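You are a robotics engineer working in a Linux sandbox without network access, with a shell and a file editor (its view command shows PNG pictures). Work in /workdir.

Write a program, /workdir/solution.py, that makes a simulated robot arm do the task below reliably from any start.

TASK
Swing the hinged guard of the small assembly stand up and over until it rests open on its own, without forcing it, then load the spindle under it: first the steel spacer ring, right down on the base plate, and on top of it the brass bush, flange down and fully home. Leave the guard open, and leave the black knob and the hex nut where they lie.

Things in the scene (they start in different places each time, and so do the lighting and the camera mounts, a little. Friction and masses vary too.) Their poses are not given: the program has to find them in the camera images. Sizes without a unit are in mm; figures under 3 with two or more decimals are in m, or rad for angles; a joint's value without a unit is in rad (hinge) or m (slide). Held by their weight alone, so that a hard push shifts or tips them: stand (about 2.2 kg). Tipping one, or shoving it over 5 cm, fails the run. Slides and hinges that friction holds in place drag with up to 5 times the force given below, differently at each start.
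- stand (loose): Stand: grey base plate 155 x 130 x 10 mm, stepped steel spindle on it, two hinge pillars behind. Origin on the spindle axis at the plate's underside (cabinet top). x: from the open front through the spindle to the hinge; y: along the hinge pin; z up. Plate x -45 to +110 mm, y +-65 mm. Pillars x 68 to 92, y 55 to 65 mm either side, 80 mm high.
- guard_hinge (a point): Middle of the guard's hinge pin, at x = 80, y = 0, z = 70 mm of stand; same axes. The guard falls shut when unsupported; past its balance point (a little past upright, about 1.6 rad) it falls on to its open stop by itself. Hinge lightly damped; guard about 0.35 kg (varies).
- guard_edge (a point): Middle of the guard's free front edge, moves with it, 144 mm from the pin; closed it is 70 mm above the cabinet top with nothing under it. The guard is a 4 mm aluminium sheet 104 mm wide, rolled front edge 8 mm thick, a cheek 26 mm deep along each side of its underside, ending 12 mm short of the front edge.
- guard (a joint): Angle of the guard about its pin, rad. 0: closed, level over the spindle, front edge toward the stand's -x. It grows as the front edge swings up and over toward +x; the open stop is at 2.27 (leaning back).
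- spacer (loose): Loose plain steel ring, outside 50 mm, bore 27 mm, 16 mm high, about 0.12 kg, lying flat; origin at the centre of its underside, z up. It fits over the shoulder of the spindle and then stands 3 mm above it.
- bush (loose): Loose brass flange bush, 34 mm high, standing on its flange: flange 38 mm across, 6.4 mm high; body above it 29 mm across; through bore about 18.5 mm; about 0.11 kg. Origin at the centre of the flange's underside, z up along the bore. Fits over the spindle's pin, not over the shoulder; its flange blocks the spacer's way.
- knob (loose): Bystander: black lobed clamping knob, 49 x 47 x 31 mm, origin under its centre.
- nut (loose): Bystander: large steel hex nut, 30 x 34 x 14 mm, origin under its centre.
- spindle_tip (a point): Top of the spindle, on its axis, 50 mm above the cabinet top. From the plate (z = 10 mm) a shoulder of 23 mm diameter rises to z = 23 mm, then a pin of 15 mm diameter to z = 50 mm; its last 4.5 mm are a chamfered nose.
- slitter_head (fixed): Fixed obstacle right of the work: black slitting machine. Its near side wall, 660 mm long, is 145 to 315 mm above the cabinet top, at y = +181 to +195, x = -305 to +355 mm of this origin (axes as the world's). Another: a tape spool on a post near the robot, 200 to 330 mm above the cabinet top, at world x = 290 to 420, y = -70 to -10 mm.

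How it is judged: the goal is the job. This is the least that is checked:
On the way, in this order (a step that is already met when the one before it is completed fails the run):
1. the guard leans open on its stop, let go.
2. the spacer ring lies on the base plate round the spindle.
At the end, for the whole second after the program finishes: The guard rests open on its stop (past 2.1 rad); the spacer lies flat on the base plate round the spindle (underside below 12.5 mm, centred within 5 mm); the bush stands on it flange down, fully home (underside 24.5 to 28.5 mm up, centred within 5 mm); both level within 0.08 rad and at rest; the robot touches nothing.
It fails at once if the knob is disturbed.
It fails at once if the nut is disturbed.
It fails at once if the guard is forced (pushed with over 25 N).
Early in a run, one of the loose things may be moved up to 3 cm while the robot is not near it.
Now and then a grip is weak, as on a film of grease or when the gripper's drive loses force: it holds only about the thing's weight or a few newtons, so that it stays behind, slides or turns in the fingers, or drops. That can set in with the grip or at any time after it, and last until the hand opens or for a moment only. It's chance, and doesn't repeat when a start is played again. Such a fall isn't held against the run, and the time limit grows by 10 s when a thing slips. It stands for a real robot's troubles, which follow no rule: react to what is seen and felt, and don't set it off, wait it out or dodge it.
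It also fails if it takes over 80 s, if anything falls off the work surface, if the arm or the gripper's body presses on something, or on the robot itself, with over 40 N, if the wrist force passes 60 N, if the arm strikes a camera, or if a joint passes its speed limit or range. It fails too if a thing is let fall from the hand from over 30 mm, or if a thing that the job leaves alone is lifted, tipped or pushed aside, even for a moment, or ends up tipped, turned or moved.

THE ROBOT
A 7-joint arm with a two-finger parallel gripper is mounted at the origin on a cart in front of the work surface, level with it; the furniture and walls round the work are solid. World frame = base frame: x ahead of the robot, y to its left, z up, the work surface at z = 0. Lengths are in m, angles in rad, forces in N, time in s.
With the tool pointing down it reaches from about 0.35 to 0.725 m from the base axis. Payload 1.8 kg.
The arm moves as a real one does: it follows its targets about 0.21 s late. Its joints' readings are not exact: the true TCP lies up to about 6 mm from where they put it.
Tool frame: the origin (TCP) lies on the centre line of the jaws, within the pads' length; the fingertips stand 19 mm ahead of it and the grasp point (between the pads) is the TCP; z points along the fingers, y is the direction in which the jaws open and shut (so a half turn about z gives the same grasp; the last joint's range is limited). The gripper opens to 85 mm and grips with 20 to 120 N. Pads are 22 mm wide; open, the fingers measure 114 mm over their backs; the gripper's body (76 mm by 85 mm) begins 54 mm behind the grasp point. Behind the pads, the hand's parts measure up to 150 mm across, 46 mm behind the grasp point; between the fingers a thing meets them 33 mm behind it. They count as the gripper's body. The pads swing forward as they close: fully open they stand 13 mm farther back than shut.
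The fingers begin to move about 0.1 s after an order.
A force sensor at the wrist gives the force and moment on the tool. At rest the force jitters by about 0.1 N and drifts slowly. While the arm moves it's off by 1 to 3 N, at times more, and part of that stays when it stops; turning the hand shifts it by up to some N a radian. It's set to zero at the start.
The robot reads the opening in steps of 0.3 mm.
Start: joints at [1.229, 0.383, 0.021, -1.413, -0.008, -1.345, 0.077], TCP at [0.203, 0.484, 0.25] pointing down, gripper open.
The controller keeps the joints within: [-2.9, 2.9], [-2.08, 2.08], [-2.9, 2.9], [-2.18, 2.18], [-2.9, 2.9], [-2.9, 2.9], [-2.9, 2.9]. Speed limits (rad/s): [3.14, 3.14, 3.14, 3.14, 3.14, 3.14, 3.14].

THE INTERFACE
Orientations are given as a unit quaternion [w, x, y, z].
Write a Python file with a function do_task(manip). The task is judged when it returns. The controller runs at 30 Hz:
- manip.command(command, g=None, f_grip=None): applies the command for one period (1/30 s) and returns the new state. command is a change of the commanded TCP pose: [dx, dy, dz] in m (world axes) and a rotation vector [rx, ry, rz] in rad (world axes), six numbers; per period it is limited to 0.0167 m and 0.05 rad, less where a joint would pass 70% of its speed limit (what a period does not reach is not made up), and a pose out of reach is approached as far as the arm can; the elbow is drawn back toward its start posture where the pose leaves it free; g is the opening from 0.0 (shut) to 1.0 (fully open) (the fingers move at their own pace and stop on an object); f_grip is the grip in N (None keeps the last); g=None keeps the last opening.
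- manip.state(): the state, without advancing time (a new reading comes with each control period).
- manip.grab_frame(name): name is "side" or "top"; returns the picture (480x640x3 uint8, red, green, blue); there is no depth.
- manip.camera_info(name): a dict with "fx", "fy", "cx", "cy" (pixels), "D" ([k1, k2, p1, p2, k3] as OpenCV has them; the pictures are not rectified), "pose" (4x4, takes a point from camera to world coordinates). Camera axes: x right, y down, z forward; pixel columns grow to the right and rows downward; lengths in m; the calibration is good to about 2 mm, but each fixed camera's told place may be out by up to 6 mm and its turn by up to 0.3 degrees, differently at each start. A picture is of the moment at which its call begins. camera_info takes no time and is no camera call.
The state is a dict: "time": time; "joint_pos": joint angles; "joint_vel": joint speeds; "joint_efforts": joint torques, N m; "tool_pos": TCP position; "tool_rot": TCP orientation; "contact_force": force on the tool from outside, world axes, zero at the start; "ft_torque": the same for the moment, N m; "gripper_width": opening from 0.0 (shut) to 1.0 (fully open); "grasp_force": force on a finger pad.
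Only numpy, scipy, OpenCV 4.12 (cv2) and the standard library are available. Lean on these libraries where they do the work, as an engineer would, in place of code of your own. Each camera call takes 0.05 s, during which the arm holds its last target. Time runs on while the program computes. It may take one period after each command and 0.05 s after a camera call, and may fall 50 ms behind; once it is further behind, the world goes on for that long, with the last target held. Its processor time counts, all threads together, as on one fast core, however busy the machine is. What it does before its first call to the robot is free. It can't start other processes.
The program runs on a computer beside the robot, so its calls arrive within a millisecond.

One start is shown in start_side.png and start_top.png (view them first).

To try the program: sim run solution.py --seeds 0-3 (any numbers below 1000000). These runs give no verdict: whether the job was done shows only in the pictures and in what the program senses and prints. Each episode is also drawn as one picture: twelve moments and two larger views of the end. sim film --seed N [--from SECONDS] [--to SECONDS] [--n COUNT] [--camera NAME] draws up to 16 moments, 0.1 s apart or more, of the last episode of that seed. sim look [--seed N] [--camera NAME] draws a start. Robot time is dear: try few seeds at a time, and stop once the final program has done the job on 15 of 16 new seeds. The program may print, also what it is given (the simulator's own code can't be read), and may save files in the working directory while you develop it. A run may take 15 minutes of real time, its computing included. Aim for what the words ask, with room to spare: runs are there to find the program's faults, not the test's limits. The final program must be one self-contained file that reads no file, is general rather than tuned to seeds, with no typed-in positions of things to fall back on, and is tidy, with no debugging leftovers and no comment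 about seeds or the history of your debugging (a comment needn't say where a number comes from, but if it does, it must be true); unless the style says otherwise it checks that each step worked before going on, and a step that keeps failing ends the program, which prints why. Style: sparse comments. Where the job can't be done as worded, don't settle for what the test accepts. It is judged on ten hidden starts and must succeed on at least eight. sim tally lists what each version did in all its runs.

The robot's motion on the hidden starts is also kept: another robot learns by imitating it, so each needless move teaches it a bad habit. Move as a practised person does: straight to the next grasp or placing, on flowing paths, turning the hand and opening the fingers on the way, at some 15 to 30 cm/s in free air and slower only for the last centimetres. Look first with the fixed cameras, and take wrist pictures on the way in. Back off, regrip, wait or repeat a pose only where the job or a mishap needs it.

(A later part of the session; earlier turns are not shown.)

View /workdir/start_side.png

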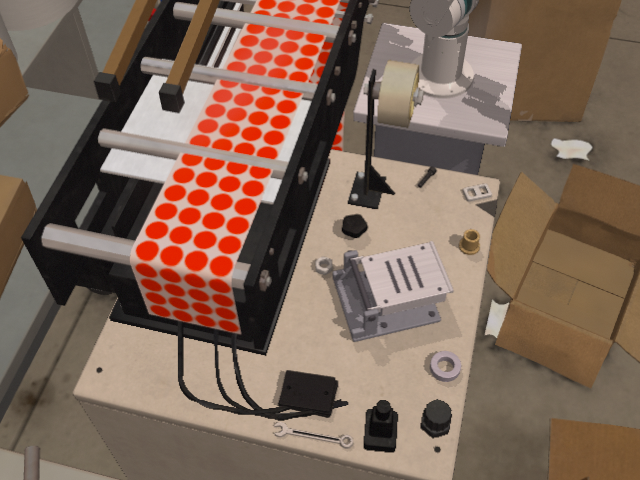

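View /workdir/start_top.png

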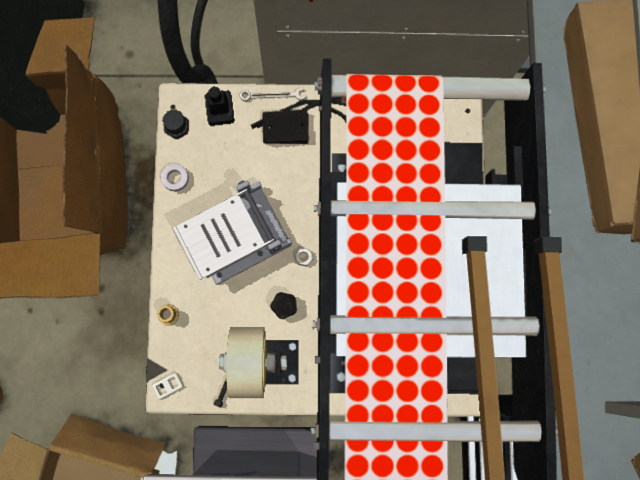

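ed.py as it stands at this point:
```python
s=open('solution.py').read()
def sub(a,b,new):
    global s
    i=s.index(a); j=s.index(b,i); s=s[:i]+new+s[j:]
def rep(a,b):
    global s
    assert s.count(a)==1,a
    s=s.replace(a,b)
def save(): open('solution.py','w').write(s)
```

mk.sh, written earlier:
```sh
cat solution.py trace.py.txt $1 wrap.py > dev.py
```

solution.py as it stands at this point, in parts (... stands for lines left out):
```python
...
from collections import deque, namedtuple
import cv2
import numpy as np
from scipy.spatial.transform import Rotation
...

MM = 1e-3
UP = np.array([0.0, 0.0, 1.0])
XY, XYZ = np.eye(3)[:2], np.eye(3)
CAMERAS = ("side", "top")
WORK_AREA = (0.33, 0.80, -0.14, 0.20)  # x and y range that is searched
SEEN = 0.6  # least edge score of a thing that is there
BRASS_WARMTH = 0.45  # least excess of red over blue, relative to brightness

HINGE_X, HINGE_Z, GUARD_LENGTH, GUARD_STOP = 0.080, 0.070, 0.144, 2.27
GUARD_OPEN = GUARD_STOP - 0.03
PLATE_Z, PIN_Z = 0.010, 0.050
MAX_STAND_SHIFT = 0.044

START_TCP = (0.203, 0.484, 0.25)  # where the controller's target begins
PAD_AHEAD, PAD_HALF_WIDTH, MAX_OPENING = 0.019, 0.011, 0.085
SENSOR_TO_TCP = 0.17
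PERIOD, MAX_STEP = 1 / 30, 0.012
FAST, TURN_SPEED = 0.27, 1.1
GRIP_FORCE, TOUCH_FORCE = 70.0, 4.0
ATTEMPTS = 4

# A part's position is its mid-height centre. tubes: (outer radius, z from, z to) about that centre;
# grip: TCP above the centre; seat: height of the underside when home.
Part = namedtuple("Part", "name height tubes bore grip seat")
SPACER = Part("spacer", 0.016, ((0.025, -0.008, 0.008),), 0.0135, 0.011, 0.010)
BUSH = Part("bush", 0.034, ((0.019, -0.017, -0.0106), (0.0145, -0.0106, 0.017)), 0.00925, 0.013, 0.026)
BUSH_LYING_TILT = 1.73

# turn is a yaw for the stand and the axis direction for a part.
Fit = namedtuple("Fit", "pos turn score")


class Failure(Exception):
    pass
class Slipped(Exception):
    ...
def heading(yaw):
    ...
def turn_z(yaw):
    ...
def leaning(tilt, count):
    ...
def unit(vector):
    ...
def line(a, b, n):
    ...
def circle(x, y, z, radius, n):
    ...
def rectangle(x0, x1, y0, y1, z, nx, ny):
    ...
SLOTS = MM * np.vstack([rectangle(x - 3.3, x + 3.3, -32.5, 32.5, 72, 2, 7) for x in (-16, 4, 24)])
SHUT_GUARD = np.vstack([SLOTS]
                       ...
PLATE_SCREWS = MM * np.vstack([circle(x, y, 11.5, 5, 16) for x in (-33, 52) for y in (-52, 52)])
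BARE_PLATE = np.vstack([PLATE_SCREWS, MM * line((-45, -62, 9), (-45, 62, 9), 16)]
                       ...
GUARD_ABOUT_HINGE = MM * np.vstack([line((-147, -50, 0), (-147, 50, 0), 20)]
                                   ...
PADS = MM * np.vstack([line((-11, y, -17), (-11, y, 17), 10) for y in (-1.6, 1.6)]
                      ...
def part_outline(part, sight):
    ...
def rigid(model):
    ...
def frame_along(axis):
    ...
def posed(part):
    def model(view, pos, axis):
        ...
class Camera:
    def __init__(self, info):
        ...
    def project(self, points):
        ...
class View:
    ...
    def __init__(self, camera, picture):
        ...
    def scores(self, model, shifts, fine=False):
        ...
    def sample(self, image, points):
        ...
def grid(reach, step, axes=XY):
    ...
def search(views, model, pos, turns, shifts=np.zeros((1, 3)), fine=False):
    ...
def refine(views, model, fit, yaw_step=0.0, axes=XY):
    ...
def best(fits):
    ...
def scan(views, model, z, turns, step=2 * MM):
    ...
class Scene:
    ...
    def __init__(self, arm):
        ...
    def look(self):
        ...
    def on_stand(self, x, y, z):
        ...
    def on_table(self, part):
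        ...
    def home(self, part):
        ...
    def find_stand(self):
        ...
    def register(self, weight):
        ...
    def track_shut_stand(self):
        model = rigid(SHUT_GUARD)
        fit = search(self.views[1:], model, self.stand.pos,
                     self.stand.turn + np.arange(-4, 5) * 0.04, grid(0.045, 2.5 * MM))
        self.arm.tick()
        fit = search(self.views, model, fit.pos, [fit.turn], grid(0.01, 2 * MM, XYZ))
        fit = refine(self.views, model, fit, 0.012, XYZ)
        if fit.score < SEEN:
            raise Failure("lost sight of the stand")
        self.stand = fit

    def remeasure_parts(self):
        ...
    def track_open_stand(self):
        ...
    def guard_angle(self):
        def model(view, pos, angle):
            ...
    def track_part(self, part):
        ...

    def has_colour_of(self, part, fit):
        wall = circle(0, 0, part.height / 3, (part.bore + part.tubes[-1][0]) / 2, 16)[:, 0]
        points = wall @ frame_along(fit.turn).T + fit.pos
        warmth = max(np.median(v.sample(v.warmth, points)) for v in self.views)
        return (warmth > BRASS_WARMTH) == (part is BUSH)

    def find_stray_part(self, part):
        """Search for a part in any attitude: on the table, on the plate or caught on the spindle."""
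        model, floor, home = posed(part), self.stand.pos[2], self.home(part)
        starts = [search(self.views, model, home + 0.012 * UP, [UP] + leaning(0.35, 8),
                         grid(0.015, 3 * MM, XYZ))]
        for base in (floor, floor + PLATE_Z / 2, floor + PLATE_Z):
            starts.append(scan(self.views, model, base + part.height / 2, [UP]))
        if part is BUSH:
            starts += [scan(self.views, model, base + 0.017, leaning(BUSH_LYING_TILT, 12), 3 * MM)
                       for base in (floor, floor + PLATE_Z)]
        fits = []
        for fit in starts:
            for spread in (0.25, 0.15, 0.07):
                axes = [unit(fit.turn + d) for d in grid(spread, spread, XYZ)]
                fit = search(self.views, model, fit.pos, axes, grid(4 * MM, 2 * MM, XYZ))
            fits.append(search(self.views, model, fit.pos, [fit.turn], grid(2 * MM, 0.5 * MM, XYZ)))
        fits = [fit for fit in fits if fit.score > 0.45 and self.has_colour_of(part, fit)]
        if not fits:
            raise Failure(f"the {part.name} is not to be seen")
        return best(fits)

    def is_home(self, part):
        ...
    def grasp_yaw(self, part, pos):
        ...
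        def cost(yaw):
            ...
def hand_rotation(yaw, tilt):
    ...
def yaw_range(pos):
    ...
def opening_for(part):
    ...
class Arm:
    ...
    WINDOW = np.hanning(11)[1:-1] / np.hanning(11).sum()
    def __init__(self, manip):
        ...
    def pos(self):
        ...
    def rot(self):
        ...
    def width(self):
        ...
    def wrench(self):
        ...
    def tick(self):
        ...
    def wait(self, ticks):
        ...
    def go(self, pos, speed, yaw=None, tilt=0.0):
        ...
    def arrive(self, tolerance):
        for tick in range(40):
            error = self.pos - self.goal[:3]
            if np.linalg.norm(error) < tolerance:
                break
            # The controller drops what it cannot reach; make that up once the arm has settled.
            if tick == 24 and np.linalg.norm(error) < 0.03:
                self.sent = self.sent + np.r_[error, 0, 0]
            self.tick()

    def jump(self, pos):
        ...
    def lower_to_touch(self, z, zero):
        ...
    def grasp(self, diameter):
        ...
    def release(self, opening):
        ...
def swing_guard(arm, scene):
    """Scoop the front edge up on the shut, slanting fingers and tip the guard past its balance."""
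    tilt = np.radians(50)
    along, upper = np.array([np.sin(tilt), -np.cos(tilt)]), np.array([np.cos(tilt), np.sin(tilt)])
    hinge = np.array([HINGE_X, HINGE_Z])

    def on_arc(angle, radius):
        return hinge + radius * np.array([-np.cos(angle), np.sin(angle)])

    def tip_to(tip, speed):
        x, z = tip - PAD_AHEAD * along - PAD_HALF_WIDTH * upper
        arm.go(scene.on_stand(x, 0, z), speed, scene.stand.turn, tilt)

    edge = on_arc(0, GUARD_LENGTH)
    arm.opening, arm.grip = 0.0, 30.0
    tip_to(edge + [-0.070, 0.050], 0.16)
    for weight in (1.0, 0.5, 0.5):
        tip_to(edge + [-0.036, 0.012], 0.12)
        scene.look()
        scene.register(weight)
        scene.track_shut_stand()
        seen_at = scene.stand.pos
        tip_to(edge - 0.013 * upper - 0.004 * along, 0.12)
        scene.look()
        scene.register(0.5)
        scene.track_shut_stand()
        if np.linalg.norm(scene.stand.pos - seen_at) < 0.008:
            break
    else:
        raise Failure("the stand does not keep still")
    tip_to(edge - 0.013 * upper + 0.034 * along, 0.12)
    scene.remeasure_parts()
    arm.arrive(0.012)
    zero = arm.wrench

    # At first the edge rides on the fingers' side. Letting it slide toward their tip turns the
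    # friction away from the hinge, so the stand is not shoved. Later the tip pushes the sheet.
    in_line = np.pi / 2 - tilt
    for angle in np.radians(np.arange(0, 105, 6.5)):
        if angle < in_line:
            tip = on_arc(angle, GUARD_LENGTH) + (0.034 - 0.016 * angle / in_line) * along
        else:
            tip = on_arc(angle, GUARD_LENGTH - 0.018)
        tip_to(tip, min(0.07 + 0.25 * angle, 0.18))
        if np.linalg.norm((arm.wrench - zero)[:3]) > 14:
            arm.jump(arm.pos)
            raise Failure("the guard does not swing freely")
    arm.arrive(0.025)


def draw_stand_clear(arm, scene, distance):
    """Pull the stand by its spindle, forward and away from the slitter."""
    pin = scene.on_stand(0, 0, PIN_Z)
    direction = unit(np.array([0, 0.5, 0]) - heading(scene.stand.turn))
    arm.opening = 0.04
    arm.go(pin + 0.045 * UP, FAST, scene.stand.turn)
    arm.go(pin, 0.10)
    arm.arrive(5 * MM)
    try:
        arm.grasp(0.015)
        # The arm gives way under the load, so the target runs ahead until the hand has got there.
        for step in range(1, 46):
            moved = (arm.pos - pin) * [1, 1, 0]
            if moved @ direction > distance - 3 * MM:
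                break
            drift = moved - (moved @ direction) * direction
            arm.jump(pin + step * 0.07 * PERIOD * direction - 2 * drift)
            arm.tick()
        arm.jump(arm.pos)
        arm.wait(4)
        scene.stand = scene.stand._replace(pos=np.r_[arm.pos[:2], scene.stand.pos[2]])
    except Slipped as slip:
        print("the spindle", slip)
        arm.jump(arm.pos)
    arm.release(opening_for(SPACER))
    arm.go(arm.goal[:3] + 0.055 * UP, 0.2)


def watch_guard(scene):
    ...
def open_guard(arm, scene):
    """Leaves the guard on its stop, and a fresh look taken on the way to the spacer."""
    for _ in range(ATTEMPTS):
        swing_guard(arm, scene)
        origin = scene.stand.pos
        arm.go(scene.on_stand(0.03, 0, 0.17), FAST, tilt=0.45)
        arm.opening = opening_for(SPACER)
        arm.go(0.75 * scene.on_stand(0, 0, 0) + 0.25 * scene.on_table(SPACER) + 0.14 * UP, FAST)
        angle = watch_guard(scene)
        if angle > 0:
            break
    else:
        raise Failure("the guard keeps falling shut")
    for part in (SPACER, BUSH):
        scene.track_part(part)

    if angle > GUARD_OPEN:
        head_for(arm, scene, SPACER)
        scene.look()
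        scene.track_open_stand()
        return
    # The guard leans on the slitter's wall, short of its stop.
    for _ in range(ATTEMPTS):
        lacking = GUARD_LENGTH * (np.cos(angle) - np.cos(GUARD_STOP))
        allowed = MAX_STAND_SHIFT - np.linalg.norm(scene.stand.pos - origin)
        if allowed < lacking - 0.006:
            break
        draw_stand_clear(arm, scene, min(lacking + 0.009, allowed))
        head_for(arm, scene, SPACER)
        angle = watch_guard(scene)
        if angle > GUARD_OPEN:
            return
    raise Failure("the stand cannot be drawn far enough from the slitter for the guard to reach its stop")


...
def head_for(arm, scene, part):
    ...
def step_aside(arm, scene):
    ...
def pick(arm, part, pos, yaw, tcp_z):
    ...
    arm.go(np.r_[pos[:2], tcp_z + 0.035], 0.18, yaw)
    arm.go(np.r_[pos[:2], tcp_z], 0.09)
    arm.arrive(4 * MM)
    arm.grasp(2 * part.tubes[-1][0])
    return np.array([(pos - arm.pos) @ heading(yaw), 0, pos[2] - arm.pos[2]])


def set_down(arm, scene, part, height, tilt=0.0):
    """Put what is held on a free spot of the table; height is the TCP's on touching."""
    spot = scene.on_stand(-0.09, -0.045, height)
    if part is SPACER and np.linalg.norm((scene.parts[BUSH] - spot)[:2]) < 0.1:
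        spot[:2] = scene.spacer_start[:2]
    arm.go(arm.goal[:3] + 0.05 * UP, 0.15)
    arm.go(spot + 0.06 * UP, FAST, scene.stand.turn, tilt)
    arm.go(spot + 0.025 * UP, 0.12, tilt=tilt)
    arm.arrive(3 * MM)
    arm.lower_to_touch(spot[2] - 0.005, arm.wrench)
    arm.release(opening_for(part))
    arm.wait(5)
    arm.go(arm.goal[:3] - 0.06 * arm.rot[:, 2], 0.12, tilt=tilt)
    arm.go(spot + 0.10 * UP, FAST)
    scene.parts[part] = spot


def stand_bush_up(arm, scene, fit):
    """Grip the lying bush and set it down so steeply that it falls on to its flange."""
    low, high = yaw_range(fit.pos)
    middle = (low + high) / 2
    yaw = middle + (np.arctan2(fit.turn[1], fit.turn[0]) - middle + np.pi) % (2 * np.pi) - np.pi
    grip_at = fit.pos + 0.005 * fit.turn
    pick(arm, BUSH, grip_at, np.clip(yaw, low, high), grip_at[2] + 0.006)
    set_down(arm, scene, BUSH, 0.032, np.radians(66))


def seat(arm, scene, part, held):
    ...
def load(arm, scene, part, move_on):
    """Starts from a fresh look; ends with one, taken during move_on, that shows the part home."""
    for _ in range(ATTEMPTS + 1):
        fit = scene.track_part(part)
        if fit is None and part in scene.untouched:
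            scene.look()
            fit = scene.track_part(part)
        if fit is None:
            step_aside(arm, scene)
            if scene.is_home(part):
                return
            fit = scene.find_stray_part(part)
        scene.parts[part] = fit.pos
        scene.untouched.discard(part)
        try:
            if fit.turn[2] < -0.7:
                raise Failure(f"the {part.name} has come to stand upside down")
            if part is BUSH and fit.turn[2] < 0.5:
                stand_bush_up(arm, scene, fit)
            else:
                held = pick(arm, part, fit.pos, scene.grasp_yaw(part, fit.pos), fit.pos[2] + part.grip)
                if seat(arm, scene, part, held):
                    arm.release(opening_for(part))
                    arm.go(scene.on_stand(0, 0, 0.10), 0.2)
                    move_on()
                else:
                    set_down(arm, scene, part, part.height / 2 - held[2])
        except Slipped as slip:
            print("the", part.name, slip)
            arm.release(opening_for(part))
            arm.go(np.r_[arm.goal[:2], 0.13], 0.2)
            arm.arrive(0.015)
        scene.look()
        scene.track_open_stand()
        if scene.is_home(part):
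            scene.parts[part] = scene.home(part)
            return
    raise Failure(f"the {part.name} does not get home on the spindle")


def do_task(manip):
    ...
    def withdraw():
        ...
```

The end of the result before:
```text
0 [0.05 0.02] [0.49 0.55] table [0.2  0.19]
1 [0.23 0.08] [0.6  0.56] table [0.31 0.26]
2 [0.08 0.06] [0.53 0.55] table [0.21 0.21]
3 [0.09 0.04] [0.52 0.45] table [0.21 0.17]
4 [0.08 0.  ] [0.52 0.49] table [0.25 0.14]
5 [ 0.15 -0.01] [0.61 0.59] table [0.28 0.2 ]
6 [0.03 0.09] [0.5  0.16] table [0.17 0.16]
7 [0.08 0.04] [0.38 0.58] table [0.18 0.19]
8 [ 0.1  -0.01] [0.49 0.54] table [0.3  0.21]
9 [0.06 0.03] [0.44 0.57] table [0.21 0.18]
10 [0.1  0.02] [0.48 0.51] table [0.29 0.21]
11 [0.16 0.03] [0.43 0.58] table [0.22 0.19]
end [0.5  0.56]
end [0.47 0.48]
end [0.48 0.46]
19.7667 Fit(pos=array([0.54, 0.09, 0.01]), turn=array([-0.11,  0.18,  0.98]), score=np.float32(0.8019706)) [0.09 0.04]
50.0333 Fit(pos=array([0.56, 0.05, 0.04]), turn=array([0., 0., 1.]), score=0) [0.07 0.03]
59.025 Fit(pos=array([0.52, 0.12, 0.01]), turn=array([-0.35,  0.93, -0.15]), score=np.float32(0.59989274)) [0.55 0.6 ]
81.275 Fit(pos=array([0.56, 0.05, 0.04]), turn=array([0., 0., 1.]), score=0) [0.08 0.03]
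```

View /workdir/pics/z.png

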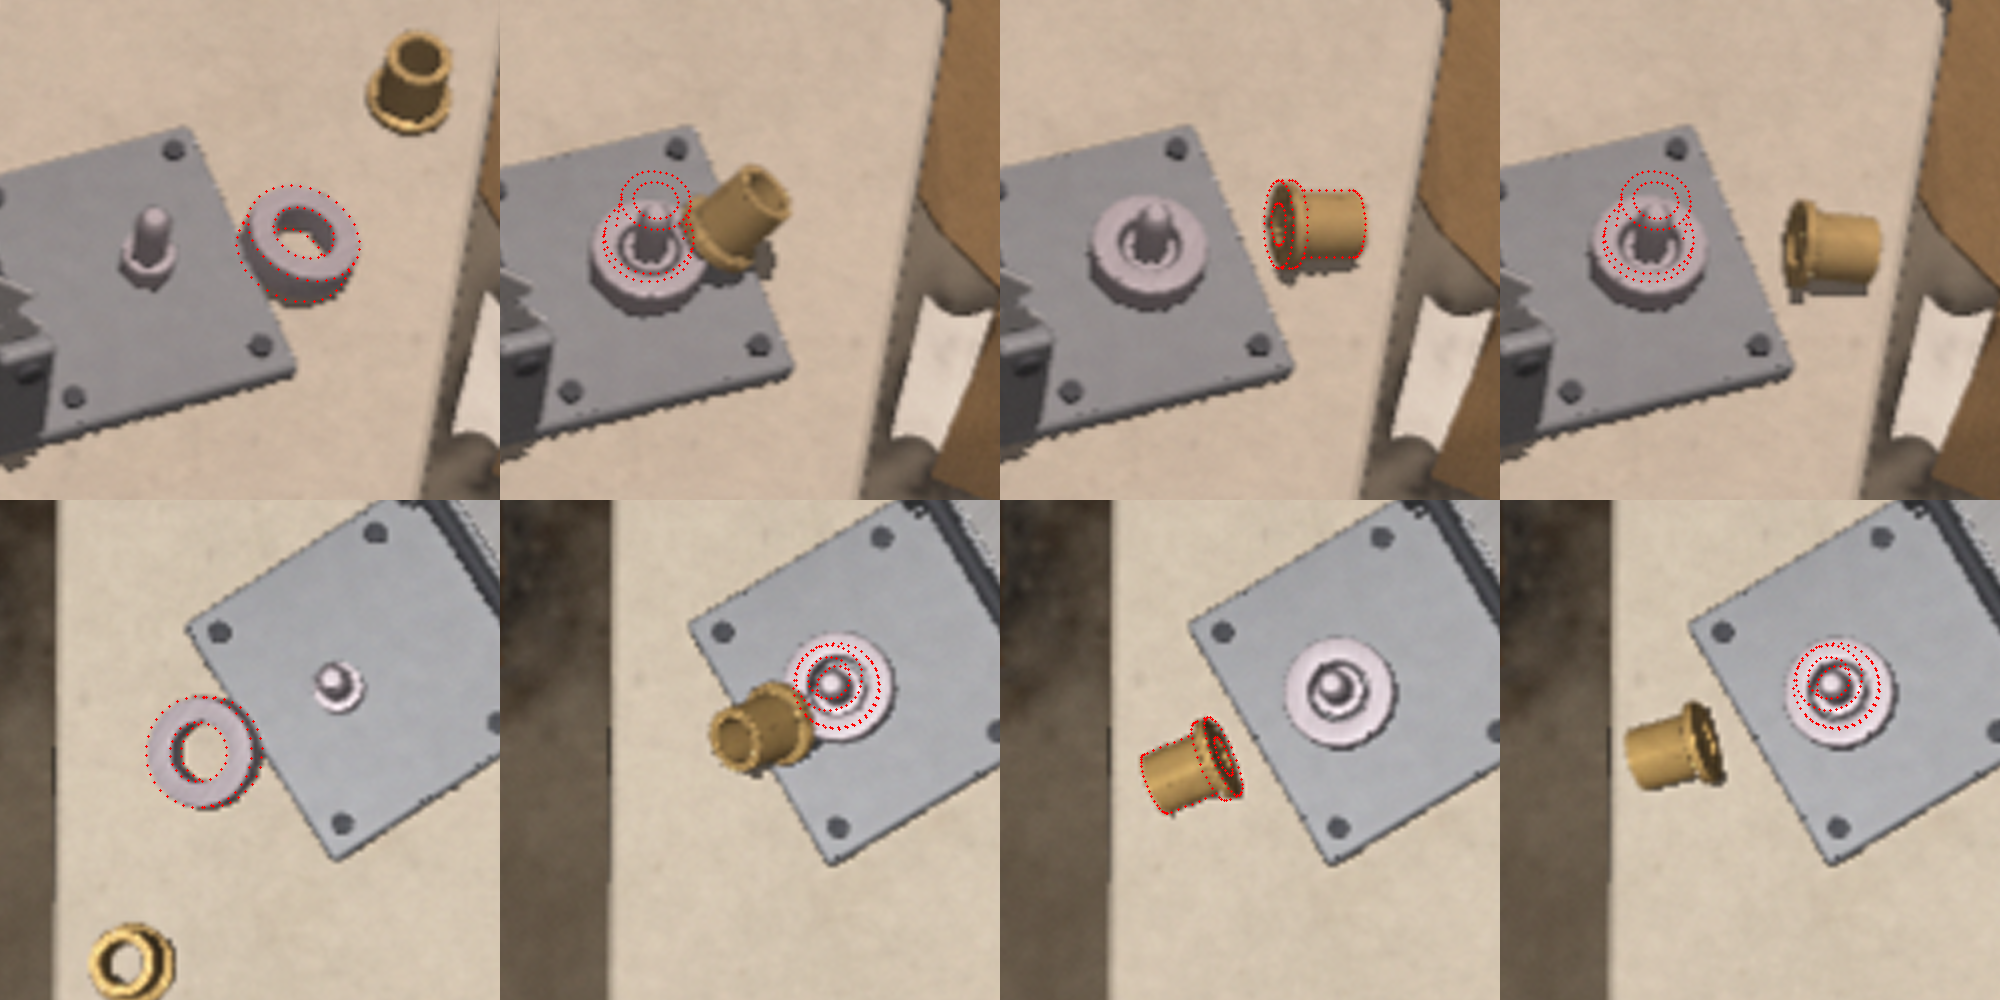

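```bash
cd /workdir; python3 - <<'E'
from ed import *
rep("BRASS_WARMTH = 0.45","BRASS_WARMTH = 0.35")
sub('    def find_stray_part','''        fits = []
        for fit in starts''','''    def brass_spots(self):
        """The three places that look most like brass from both cameras."""
        x0, x1, y0, y1 = WORK_AREA
        points = np.mgrid[x0:x1:0.004, y0:y1:0.004, 0.015:0.06:0.008].reshape(3, -1).T
        warmth = np.min([v.sample(cv2.GaussianBlur(np.minimum(v.warmth, 0.6), (0, 0), 5), points)
                         for v in self.views], 0)
        for _ in range(3):
            spot = points[warmth.argmax()]
            warmth[np.linalg.norm(points - spot, axis=1) < 0.06] = -1
            yield spot

    def find_stray_part(self, part):
        """Search for a part in any attitude: on the table, on the plate or caught on the spindle."""
        model, near = posed(part), grid(0.012, 3 * MM, XYZ)
        if part is BUSH:
            axes = [UP, -UP] + [axis for tilt in (0.35, 0.7, 1.3, 1.73) for axis in leaning(tilt, 18)]
            starts = [search(self.views, model, spot, axes, near) for spot in self.brass_spots()]
        else:
            starts = [scan(self.views, model, self.on_table(part)[2] + lift, [UP])
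                      for lift in (0, PLATE_Z / 2, PLATE_Z)]
            starts += [search(self.views, model, pos, [UP] + leaning(0.35, 8), near)
                       for pos in (self.home(part) + 0.01 * UP, self.home(part) + 0.035 * UP)]
''')
rep("BUSH_LYING_TILT = 1.73\n","")
sub('def pick(','def set_down','''def pick(arm, part, pos, yaw, grip, tilt=0.0):
    """Grip with the TCP that far behind pos. Returns pos relative to the TCP, in upright hand axes."""
    axes = Rotation.from_euler("ZY", [yaw, -tilt]).as_matrix()
    back = axes[:, 2]
    arm.opening = opening_for(part)
    if np.linalg.norm((pos - arm.goal[:3])[:2]) > 0.035 or abs(yaw - arm.goal[3]) > 0.4:
        arm.go(np.r_[pos[:2], 0.11], FAST, yaw)
    arm.go(pos + (grip + 0.035) * back, 0.18, yaw, tilt)
    arm.go(pos + grip * back, 0.09, yaw, tilt)
    arm.arrive(4 * MM)
    arm.grasp(2 * part.tubes[-1][0])
    return (pos - arm.pos) @ axes * [1, 0, 1]


''')
rep("np.clip(yaw, low, high), grip_at[2] + 0.006)","np.clip(yaw, low, high), 0.006)")
rep('''                held = pick(arm, part, fit.pos, scene.grasp_yaw(part, fit.pos), fit.pos[2] + part.grip)
''','''                # The hand matches a lean along the pads; the jaws square up a lean across them.
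                yaw = scene.grasp_yaw(part, fit.pos)
                lean = np.clip(np.arctan2(-fit.turn @ heading(yaw), fit.turn[2]), -0.6, 0.6)
                held = pick(arm, part, fit.pos, yaw, part.grip, lean)
''')
rep("np.r_[error, 0, 0]","np.r_[error[:2], 0, 0, 0]")
rep("< 0.03:\n                self.sent","< 0.04:\n                self.sent")
save()
E
python3 t4.py | tail -4; sh mk.sh; sim run dev.py --seeds 3-5
```

View /workdir/pics/z.png

```text
19.7667 Fit(pos=array([0.54, 0.09, 0.01]), turn=array([-0.11,  0.18,  0.98]), score=np.float32(0.8019706)) [0.09 0.04]
50.0333 Fit(pos=array([0.54, 0.09, 0.03]), turn=array([-0.3 ,  0.48,  0.82]), score=np.float32(0.72634697)) [0.53 0.58]
59.025 Fit(pos=array([0.52, 0.12, 0.01]), turn=array([-0.35,  0.92, -0.15]), score=np.float32(0.5984547)) [0.55 0.6 ]
81.275 Fit(pos=array([0.53, 0.13, 0.01]), turn=array([-0.21,  0.96, -0.2 ]), score=np.float32(0.58929014)) [0.56 0.61]
seed 3: ran (24.72 s, 0.32 s of it while the program computed)
  peaks (forces smoothed over 0.04 s; joint_speed as a share of its limit): {'wrist_N': 12.81, 'joint_speed': 0.36}
  printed:
      4.2 track_shut_stand [580.   -2.1 -13.8] -1.008 0.83
      4.7 track_shut_stand [578.5  -2.4  -2.8] -1.012 0.86
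      5.2 track_shut_stand [578.3  -2.4  -2.8] -1.012 0.86
      5.7 track_shut_stand [578.3  -2.4  -2.5] -1.012 0.86
      9.1 track_open_stand [578.3  -2.6  -2.5] -1.002 0.63
      9.1 guard_angle 2.037
      9.3 track_open_stand [578.   -2.6  -2.5] -0.999 0.70
      9.3 guard_angle 2.037
      9.4 track_part spacer [680.  112.7   5.5] [0. 0. 1.] 0.82
      9.4 track_part bush [441.8 122.   14.5] [0. 0. 1.] 0.88
     12.3 draw_stand_clear 36.9
     13.1 track_open_stand [559.   37.9  -2.5] -0.999 0.69
     13.1 guard_angle 2.262
     13.2 track_part spacer [680.  112.7   5.5] [0. 0. 1.] 0.82
     14.6 pick [ -0.3  -0.  -12.3] turn -1.00 w 46.4
     17.1 lower_to_touch gap 0.5 at [559.4  37.8]
     18.4 track_open_stand [559.   37.9  -2.5] -0.999 0.78
     18.4 is_home spacer True [1.8 1.  1.3] 0.72
     18.4 track_part bush [441.8 122.   14.5] [0. 0. 1.] 0.80
     19.8 pick [ -0.2  -0.  -14. ] turn -1.00 w 26.3
     22.1 lower_to_touch gap -0.5 at [559.2  38. ]
     23.4 track_open_stand [559.   37.9  -2.5] -0.999 0.85
     23.4 is_home bush True [ 1.  -0.5 -1.5] 0.89
     23.4 guard_angle 2.262
    rec 3896030
seed 4: ran (22.12 s, 0.35 s of it while the program computed)
  peaks (forces smoothed over 0.04 s; joint_speed as a share of its limit): {'wrist_N': 14.16, 'joint_speed': 0.39}
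  printed:
      4.0 track_shut_stand [572.9  15.8  -4.2] -0.878 0.83
      4.5 track_shut_stand [564.1  31.8  -4. ] -0.878 0.84
      5.1 track_shut_stand [564.4  31.8  -3.8] -0.878 0.85
      5.5 track_shut_stand [564.1  31.5  -4.2] -0.878 0.84
      9.0 track_open_stand [563.4  31.8  -4.2] -0.882 0.60
      9.0 guard_angle 2.275
      9.1 track_part spacer [441.5 126.8   3.8] [0. 0. 1.] 0.83
      9.1 track_part bush [677.5 113.   12.8] [0. 0. 1.] 0.85
      9.7 track_open_stand [563.6  31.5  -4.2] -0.882 0.90
      9.8 track_part spacer [441.5 126.8   3.8] [0. 0. 1.] 0.86
     11.2 pick [ -0.3  -0.  -12.2] turn -0.88 w 46.7
     13.6 lower_to_touch gap 12.0 at [563.8  31.3]
     14.6 lower_to_touch gap -0.4 at [566.1  33.7]
     15.9 track_open_stand [563.6  31.5  -4.2] -0.882 0.83
     15.9 is_home spacer True [3.8 0.  2.5] 0.56
     15.9 track_part bush [677.5 113.   12.8] [0. 0. 1.] 0.86
     17.3 pick [  0.   -0.  -14.1] turn -0.88 w 26.6
     19.6 lower_to_touch gap 0.4 at [563.8  31.9]
     20.8 track_open_stand [563.6  31.8  -4.2] -0.882 0.66
     20.8 is_home bush True [-0.5 -0.5 -0.5] 0.89
     20.8 guard_angle 2.275
    rec 3902708
seed 5: ran (23.4 s, 0.33 s of it while the program computed)
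  peaks (forces smoothed over 0.04 s; joint_speed as a share of its limit): {'wrist_N': 12.14, 'joint_speed': 0.35}
  printed:
      4.1 track_shut_stand [583.2  -3.7  -5. ] -1.037 0.88
      4.6 track_shut_stand [583.2  -3.7  -4.8] -1.037 0.88
      8.0 track_open_stand [583.   -3.   -4.8] -1.033 0.81
      8.0 guard_angle 2.025
      8.2 track_open_stand [583.   -2.7  -4.8] -1.03 0.80
      8.2 guard_angle 2.037
      8.3 track_part spacer [454.5  88.5   3.3] [0. 0. 1.] 0.83
      8.3 track_part bush [670.8 113.5  12.2] [0. 0. 1.] 0.86
     11.2 draw_stand_clear 36.9
     11.9 track_open_stand [566.3  35.3  -4.8] -1.043 0.83
     11.9 guard_angle 2.262
     11.9 track_part spacer [454.5  88.5   3.3] [0. 0. 1.] 0.88
     13.4 pick [ -0.4  -0.  -12.4] turn -1.04 w 47.4
     16.0 lower_to_touch gap -0.4 at [566.8  35.1]
     17.2 track_open_stand [566.3  35.3  -4.8] -1.043 0.76
     17.3 is_home spacer True [ 3.  -0.5  2.5] 0.74
     17.3 track_part bush [670.8 113.5  12.2] [0. 0. 1.] 0.85
     18.7 pick [  0.1  -0.  -14. ] turn -1.04 w 26.6
     20.9 lower_to_touch gap 0.4 at [566.3  35.5]
     22.0 track_open_stand [566.3  35.3  -4.8] -1.043 0.74
     22.1 is_home bush True [ 0.5 -0.3 -0.5] 0.89
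     22.1 guard_angle 2.262
    rec 3646900
seed 3 drawn, picture: /workdir/pics/film_49_3.png
seed 4 drawn, picture: /workdir/pics/film_49_4.png
seed 5 drawn, picture: /workdir/pics/film_49_5.png
3 run
```

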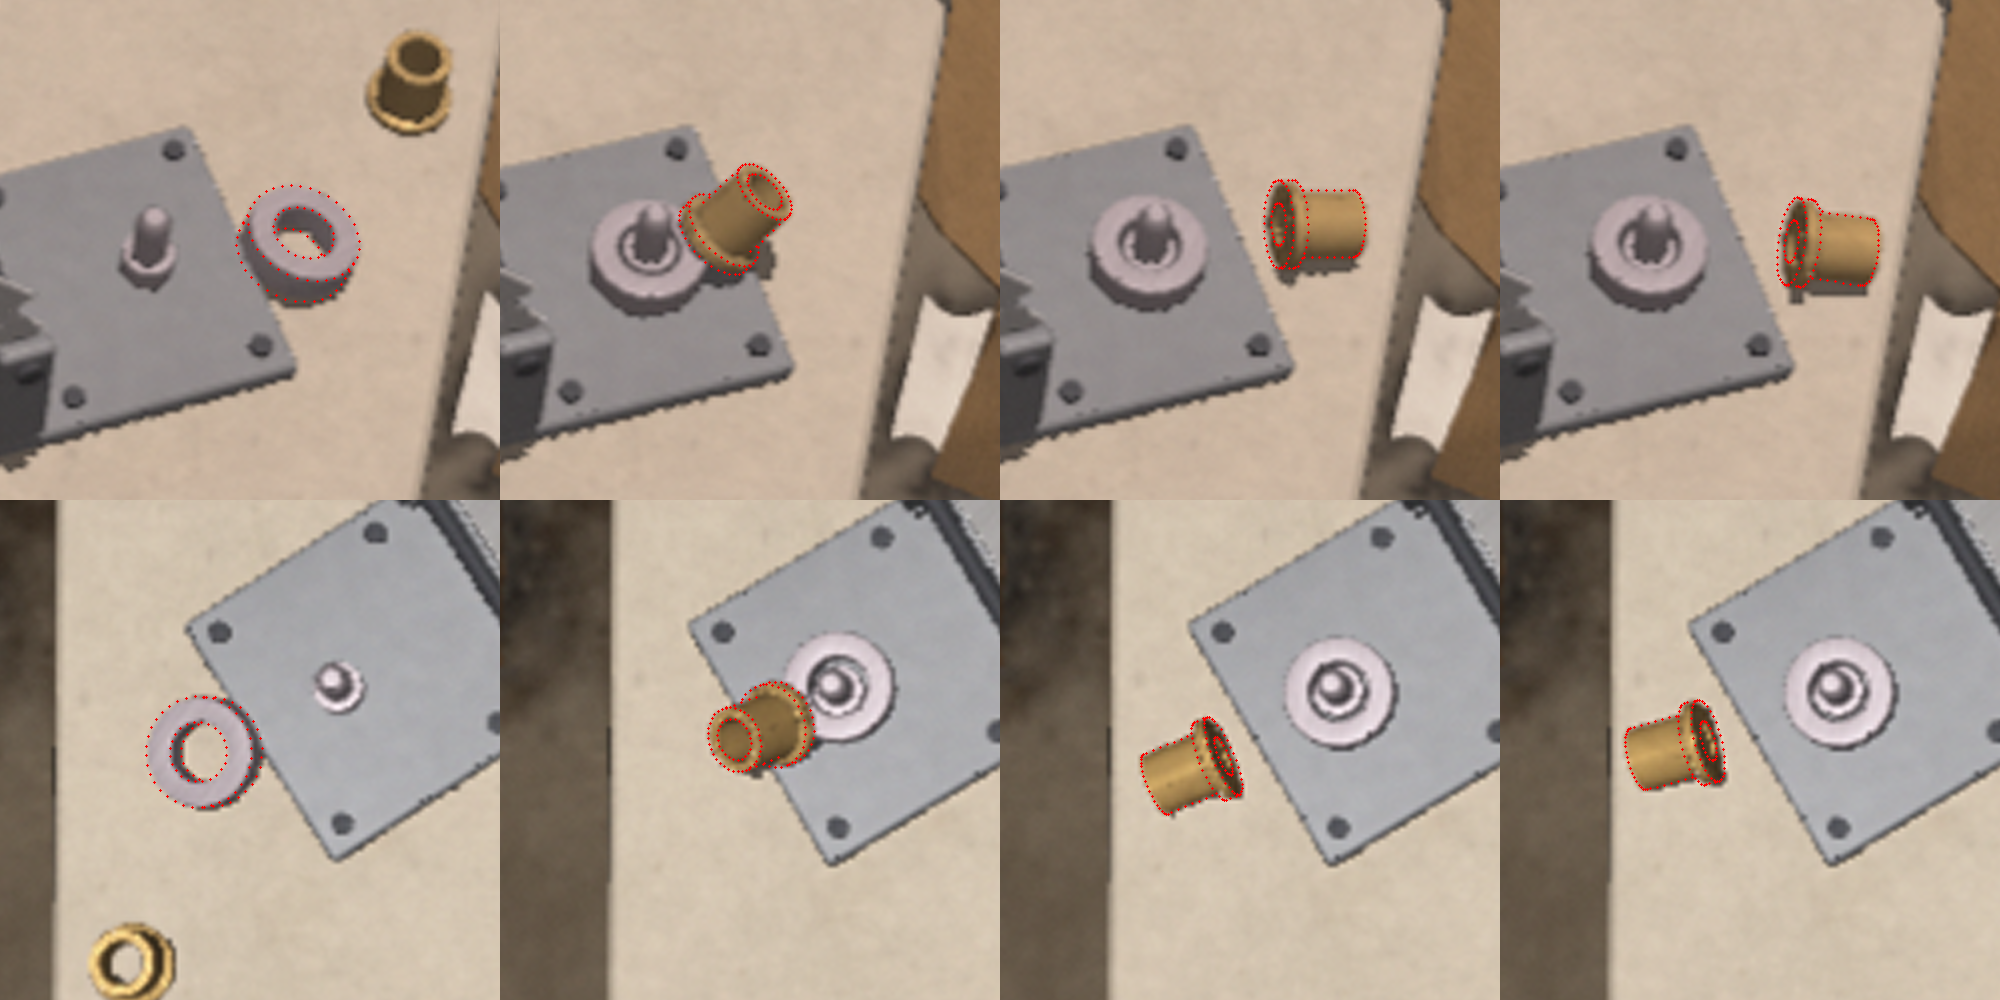

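```bash
cd /workdir; python3 - <<'E'
from ed import *
sub('''    tip_to(edge + [-0.070, 0.050], 0.16)''','''    tip_to(edge - 0.013 * upper + 0.034''','''    tip_to(edge + [-0.060, 0.040], 0.16)
    scene.look()
    scene.register(1.0)
    scene.track_shut_stand()
    tip_to(edge + [-0.030, 0.0], 0.12)
    arm.arrive(0.018)
    scene.look()
    scene.register(0.7)
    scene.track_shut_stand()
    tip_to(edge - 0.014 * upper, 0.12)
''')
rep('''        fit = search(self.views[1:], model, self.stand.pos,
''','''        fit = search(self.views[1:], model, self.stand.pos * [1, 1, 0],
''')
rep('''    """Pull the stand by its spindle, forward and away from the slitter."""''','''    """Pull the stand by its spindle, straight away from the slitter's wall."""''')
rep('''    direction = unit(np.array([0, 0.5, 0]) - heading(scene.stand.turn))
''','')
sub('''        for step in range(1, 46):''','''        arm.jump(arm.pos)
        arm.wait(4)''','''        before = arm.pos
        for step in range(1, 46):
            expected = arm.pos + 4 * (arm.pos - before)
            if expected[1] - pin[1] > distance:
                break
            before = arm.pos
            arm.jump(pin + [2 * (pin[0] - arm.pos[0]), step * 0.06 * PERIOD, 0])
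            arm.tick()
''')
rep('''        lacking = GUARD_LENGTH * (np.cos(angle) - np.cos(GUARD_STOP))
''','''        lacking = GUARD_LENGTH * (np.cos(angle) - np.cos(GUARD_STOP)) * abs(np.sin(scene.stand.turn))
''')
rep("lacking + 0.009","lacking + 0.007")
save()
E
sh mk.sh; sim run dev.py --seeds 3-4;  sim run dev.py --seeds 7-8; sim tally | tail -5
```

```text
seed 3: ran (23.75 s, 0.32 s of it while the program computed)
  peaks (forces smoothed over 0.04 s; joint_speed as a share of its limit): {'wrist_N': 10.39, 'joint_speed': 0.36}
  printed:
      3.9 track_shut_stand [598.5  -3.4  -3. ] -1.008 0.86
      4.7 track_shut_stand [578.3  -2.4  -3. ] -1.012 0.86
      8.2 track_open_stand [578.3  -2.4  -3. ] -1.002 0.62
      8.2 guard_angle 2.05
      8.4 track_open_stand [578.   -2.4  -3. ] -1.002 0.71
      8.5 guard_angle 2.05
      8.5 track_part spacer [680.  112.5   5. ] [0. 0. 1.] 0.83
      8.6 track_part bush [441.5 121.8  14. ] [0. 0. 1.] 0.88
     11.2 draw_stand_clear 29.2
     12.0 track_open_stand [576.  24.  -3.] -1.006 0.88
     12.0 guard_angle 2.262
     12.1 track_part spacer [680.  112.5   5. ] [0. 0. 1.] 0.82
     13.5 pick [ -0.4  -0.  -12.3] turn -1.01 w 46.4
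     16.0 lower_to_touch gap 0.4 at [576.4  23.9]
     17.4 track_open_stand [576.2  24.   -3. ] -1.006 0.89
     17.4 is_home spacer True [1.8 1.  2.7] 0.69
     17.4 track_part bush [441.5 121.8  14. ] [0. 0. 1.] 0.80
     18.8 pick [ -0.1  -0.  -14. ] turn -1.01 w 26.3
     21.2 lower_to_touch gap -0.6 at [576.3  24.3]
     22.4 track_open_stand [576.2  24.   -3. ] -1.006 0.74
     22.4 is_home bush True [ 0.8 -0.3 -1. ] 0.89
     22.4 guard_angle 2.25
    rec 3896030
seed 4: ran (20.95 s, 0.35 s of it while the program computed)
  peaks (forces smoothed over 0.04 s; joint_speed as a share of its limit): {'wrist_N': 16.05, 'joint_speed': 0.39}
  printed:
      3.6 track_shut_stand [572.6  15.8  -5.2] -0.878 0.85
      4.5 track_shut_stand [563.9  32.   -4.5] -0.878 0.86
      8.0 track_open_stand [563.1  32.   -4.5] -0.882 0.62
      8.0 guard_angle 2.275
      8.1 track_part spacer [441.3 127.    3.5] [0. 0. 1.] 0.83
      8.1 track_part bush [677.5 113.2  12.5] [0. 0. 1.] 0.85
      8.7 track_open_stand [563.4  32.   -4.5] -0.882 0.90
      8.8 track_part spacer [441.3 127.    3.5] [0. 0. 1.] 0.87
     10.2 pick [ -0.3  -0.  -12.2] turn -0.88 w 46.9
     12.5 lower_to_touch gap 17.0 at [563.6  31.7]
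     13.5 lower_to_touch gap 4.5 at [562.3  36.3]
     14.8 track_open_stand [563.4  32.   -4.5] -0.885 0.84
     14.8 is_home spacer True [1.  3.  2.7] 0.58
     14.8 track_part bush [677.5 113.2  12.5] [0. 0. 1.] 0.86
     16.2 pick [ -0.1  -0.  -14.1] turn -0.89 w 26.6
     18.4 lower_to_touch gap 0.4 at [563.6  32.2]
     19.6 track_open_stand [563.4  32.   -4.5] -0.882 0.67
     19.6 is_home bush True [-0.5 -0.3 -0.8] 0.90
     19.6 guard_angle 2.275
    rec 3902708
seed 3 drawn, picture: /workdir/pics/film_51_3.png
seed 4 drawn, picture: /workdir/pics/film_51_4.png
2 run
seed 7: ran (23.57 s, 0.34 s of it while the program computed)
  peaks (forces smoothed over 0.04 s; joint_speed as a share of its limit): {'wrist_N': 12.46, 'joint_speed': 0.32}
  printed:
      3.8 track_shut_stand [581.1   4.4  -4.5] -1.195 0.87
      4.6 track_shut_stand [580.6   4.6  -4. ] -1.195 0.87
      8.2 track_open_stand [579.9   4.6  -4. ] -1.179 0.70
      8.2 guard_angle 2.075
      8.4 track_open_stand [580.1   4.9  -4. ] -1.185 0.61
      8.5 guard_angle 2.075
      8.5 track_part spacer [474.8 124.5   4. ] [0. 0. 1.] 0.65
      8.5 track_part bush [695.8 116.5  13. ] [0. 0. 1.] 0.87
     11.3 draw_stand_clear 28.4
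     12.0 track_open_stand [580.2  34.7  -4. ] -1.195 0.89
     12.0 guard_angle 2.262
     12.1 track_part spacer [474.8 124.5   4. ] [0. 0. 1.] 0.84
     13.5 pick [ -0.4  -0.  -12.5] turn -1.20 w 47.4
     16.1 lower_to_touch gap -0.3 at [580.6  34.6]
     17.4 track_open_stand [580.2  34.5  -4. ] -1.195 0.67
     17.4 is_home spacer True [3.5 0.5 2.7] 0.60
     17.4 track_part bush [695.8 116.5  13. ] [0. 0. 1.] 0.84
     18.8 pick [  0.2   0.  -14.1] turn -1.20 w 26.3
     21.1 lower_to_touch gap 0.4 at [580.1  34.9]
     22.2 track_open_stand [580.2  34.5  -4. ] -1.199 0.88
     22.2 is_home bush True [ 1.5  0.  -0.5] 0.90
     22.3 guard_angle 2.262
    rec 3894007
seed 8: ran (13.82 s, 0.36 s of it while the program computed)
  peaks (forces smoothed over 0.04 s; joint_speed as a share of its limit): {'wrist_N': 9.73, 'joint_speed': 0.35}
  printed:
      3.8 track_shut_stand [604.1  40.1  -4. ] -1.027 0.86
      4.6 track_shut_stand [603.9  40.9  -4. ] -1.027 0.85
      8.1 track_open_stand [603.4  41.1  -4. ] -1.023 0.54
      8.1 guard_angle 1.85
      8.3 track_open_stand [603.4  40.9  -4. ] -1.023 0.55
      8.4 guard_angle 1.85
      8.4 track_part spacer [671.8 105.    4. ] [0. 0. 1.] 0.85
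      8.4 track_part bush [452.  103.3  13. ] [0. 0. 1.] 0.86
     11.4 draw_stand_clear 43.5
     12.3 track_open_stand [600.7  83.   -4. ] -1.027 0.89
     12.3 guard_angle 1.85
     12.5 track_open_stand [600.9  83.3  -4. ] -1.03 0.60
     12.5 guard_angle 1.85
    stopped: the stand cannot be drawn far enough from the slitter for the guard to reach its stop
    rec 3635616
seed 7 drawn, picture: /workdir/pics/film_53_7.png
seed 8 drawn, picture: /workdir/pics/film_53_8.png
2 run
version 8, idle.py: 16 runs, on seeds 0-15; peak wrist force 0 N, highest fall 0 mm, largest shift of a thing to be left alone 0 mm
version 9, idle.py: 4 runs, on seeds 3-4,6,9; peak wrist force 3 N, highest fall 0 mm, largest shift of a thing to be left alone 0 mm
version 10, dev.py: 3 runs, on seeds 3-5; peak wrist force 14 N, highest fall 0 mm, largest shift of a thing to be left alone 0 mm
version 11, dev.py: 4 runs, on seeds 3-4,7-8; peak wrist force 16 N, highest fall 0 mm, largest shift of a thing to be left alone 0 mm
The program as it stands hasn't run.
```

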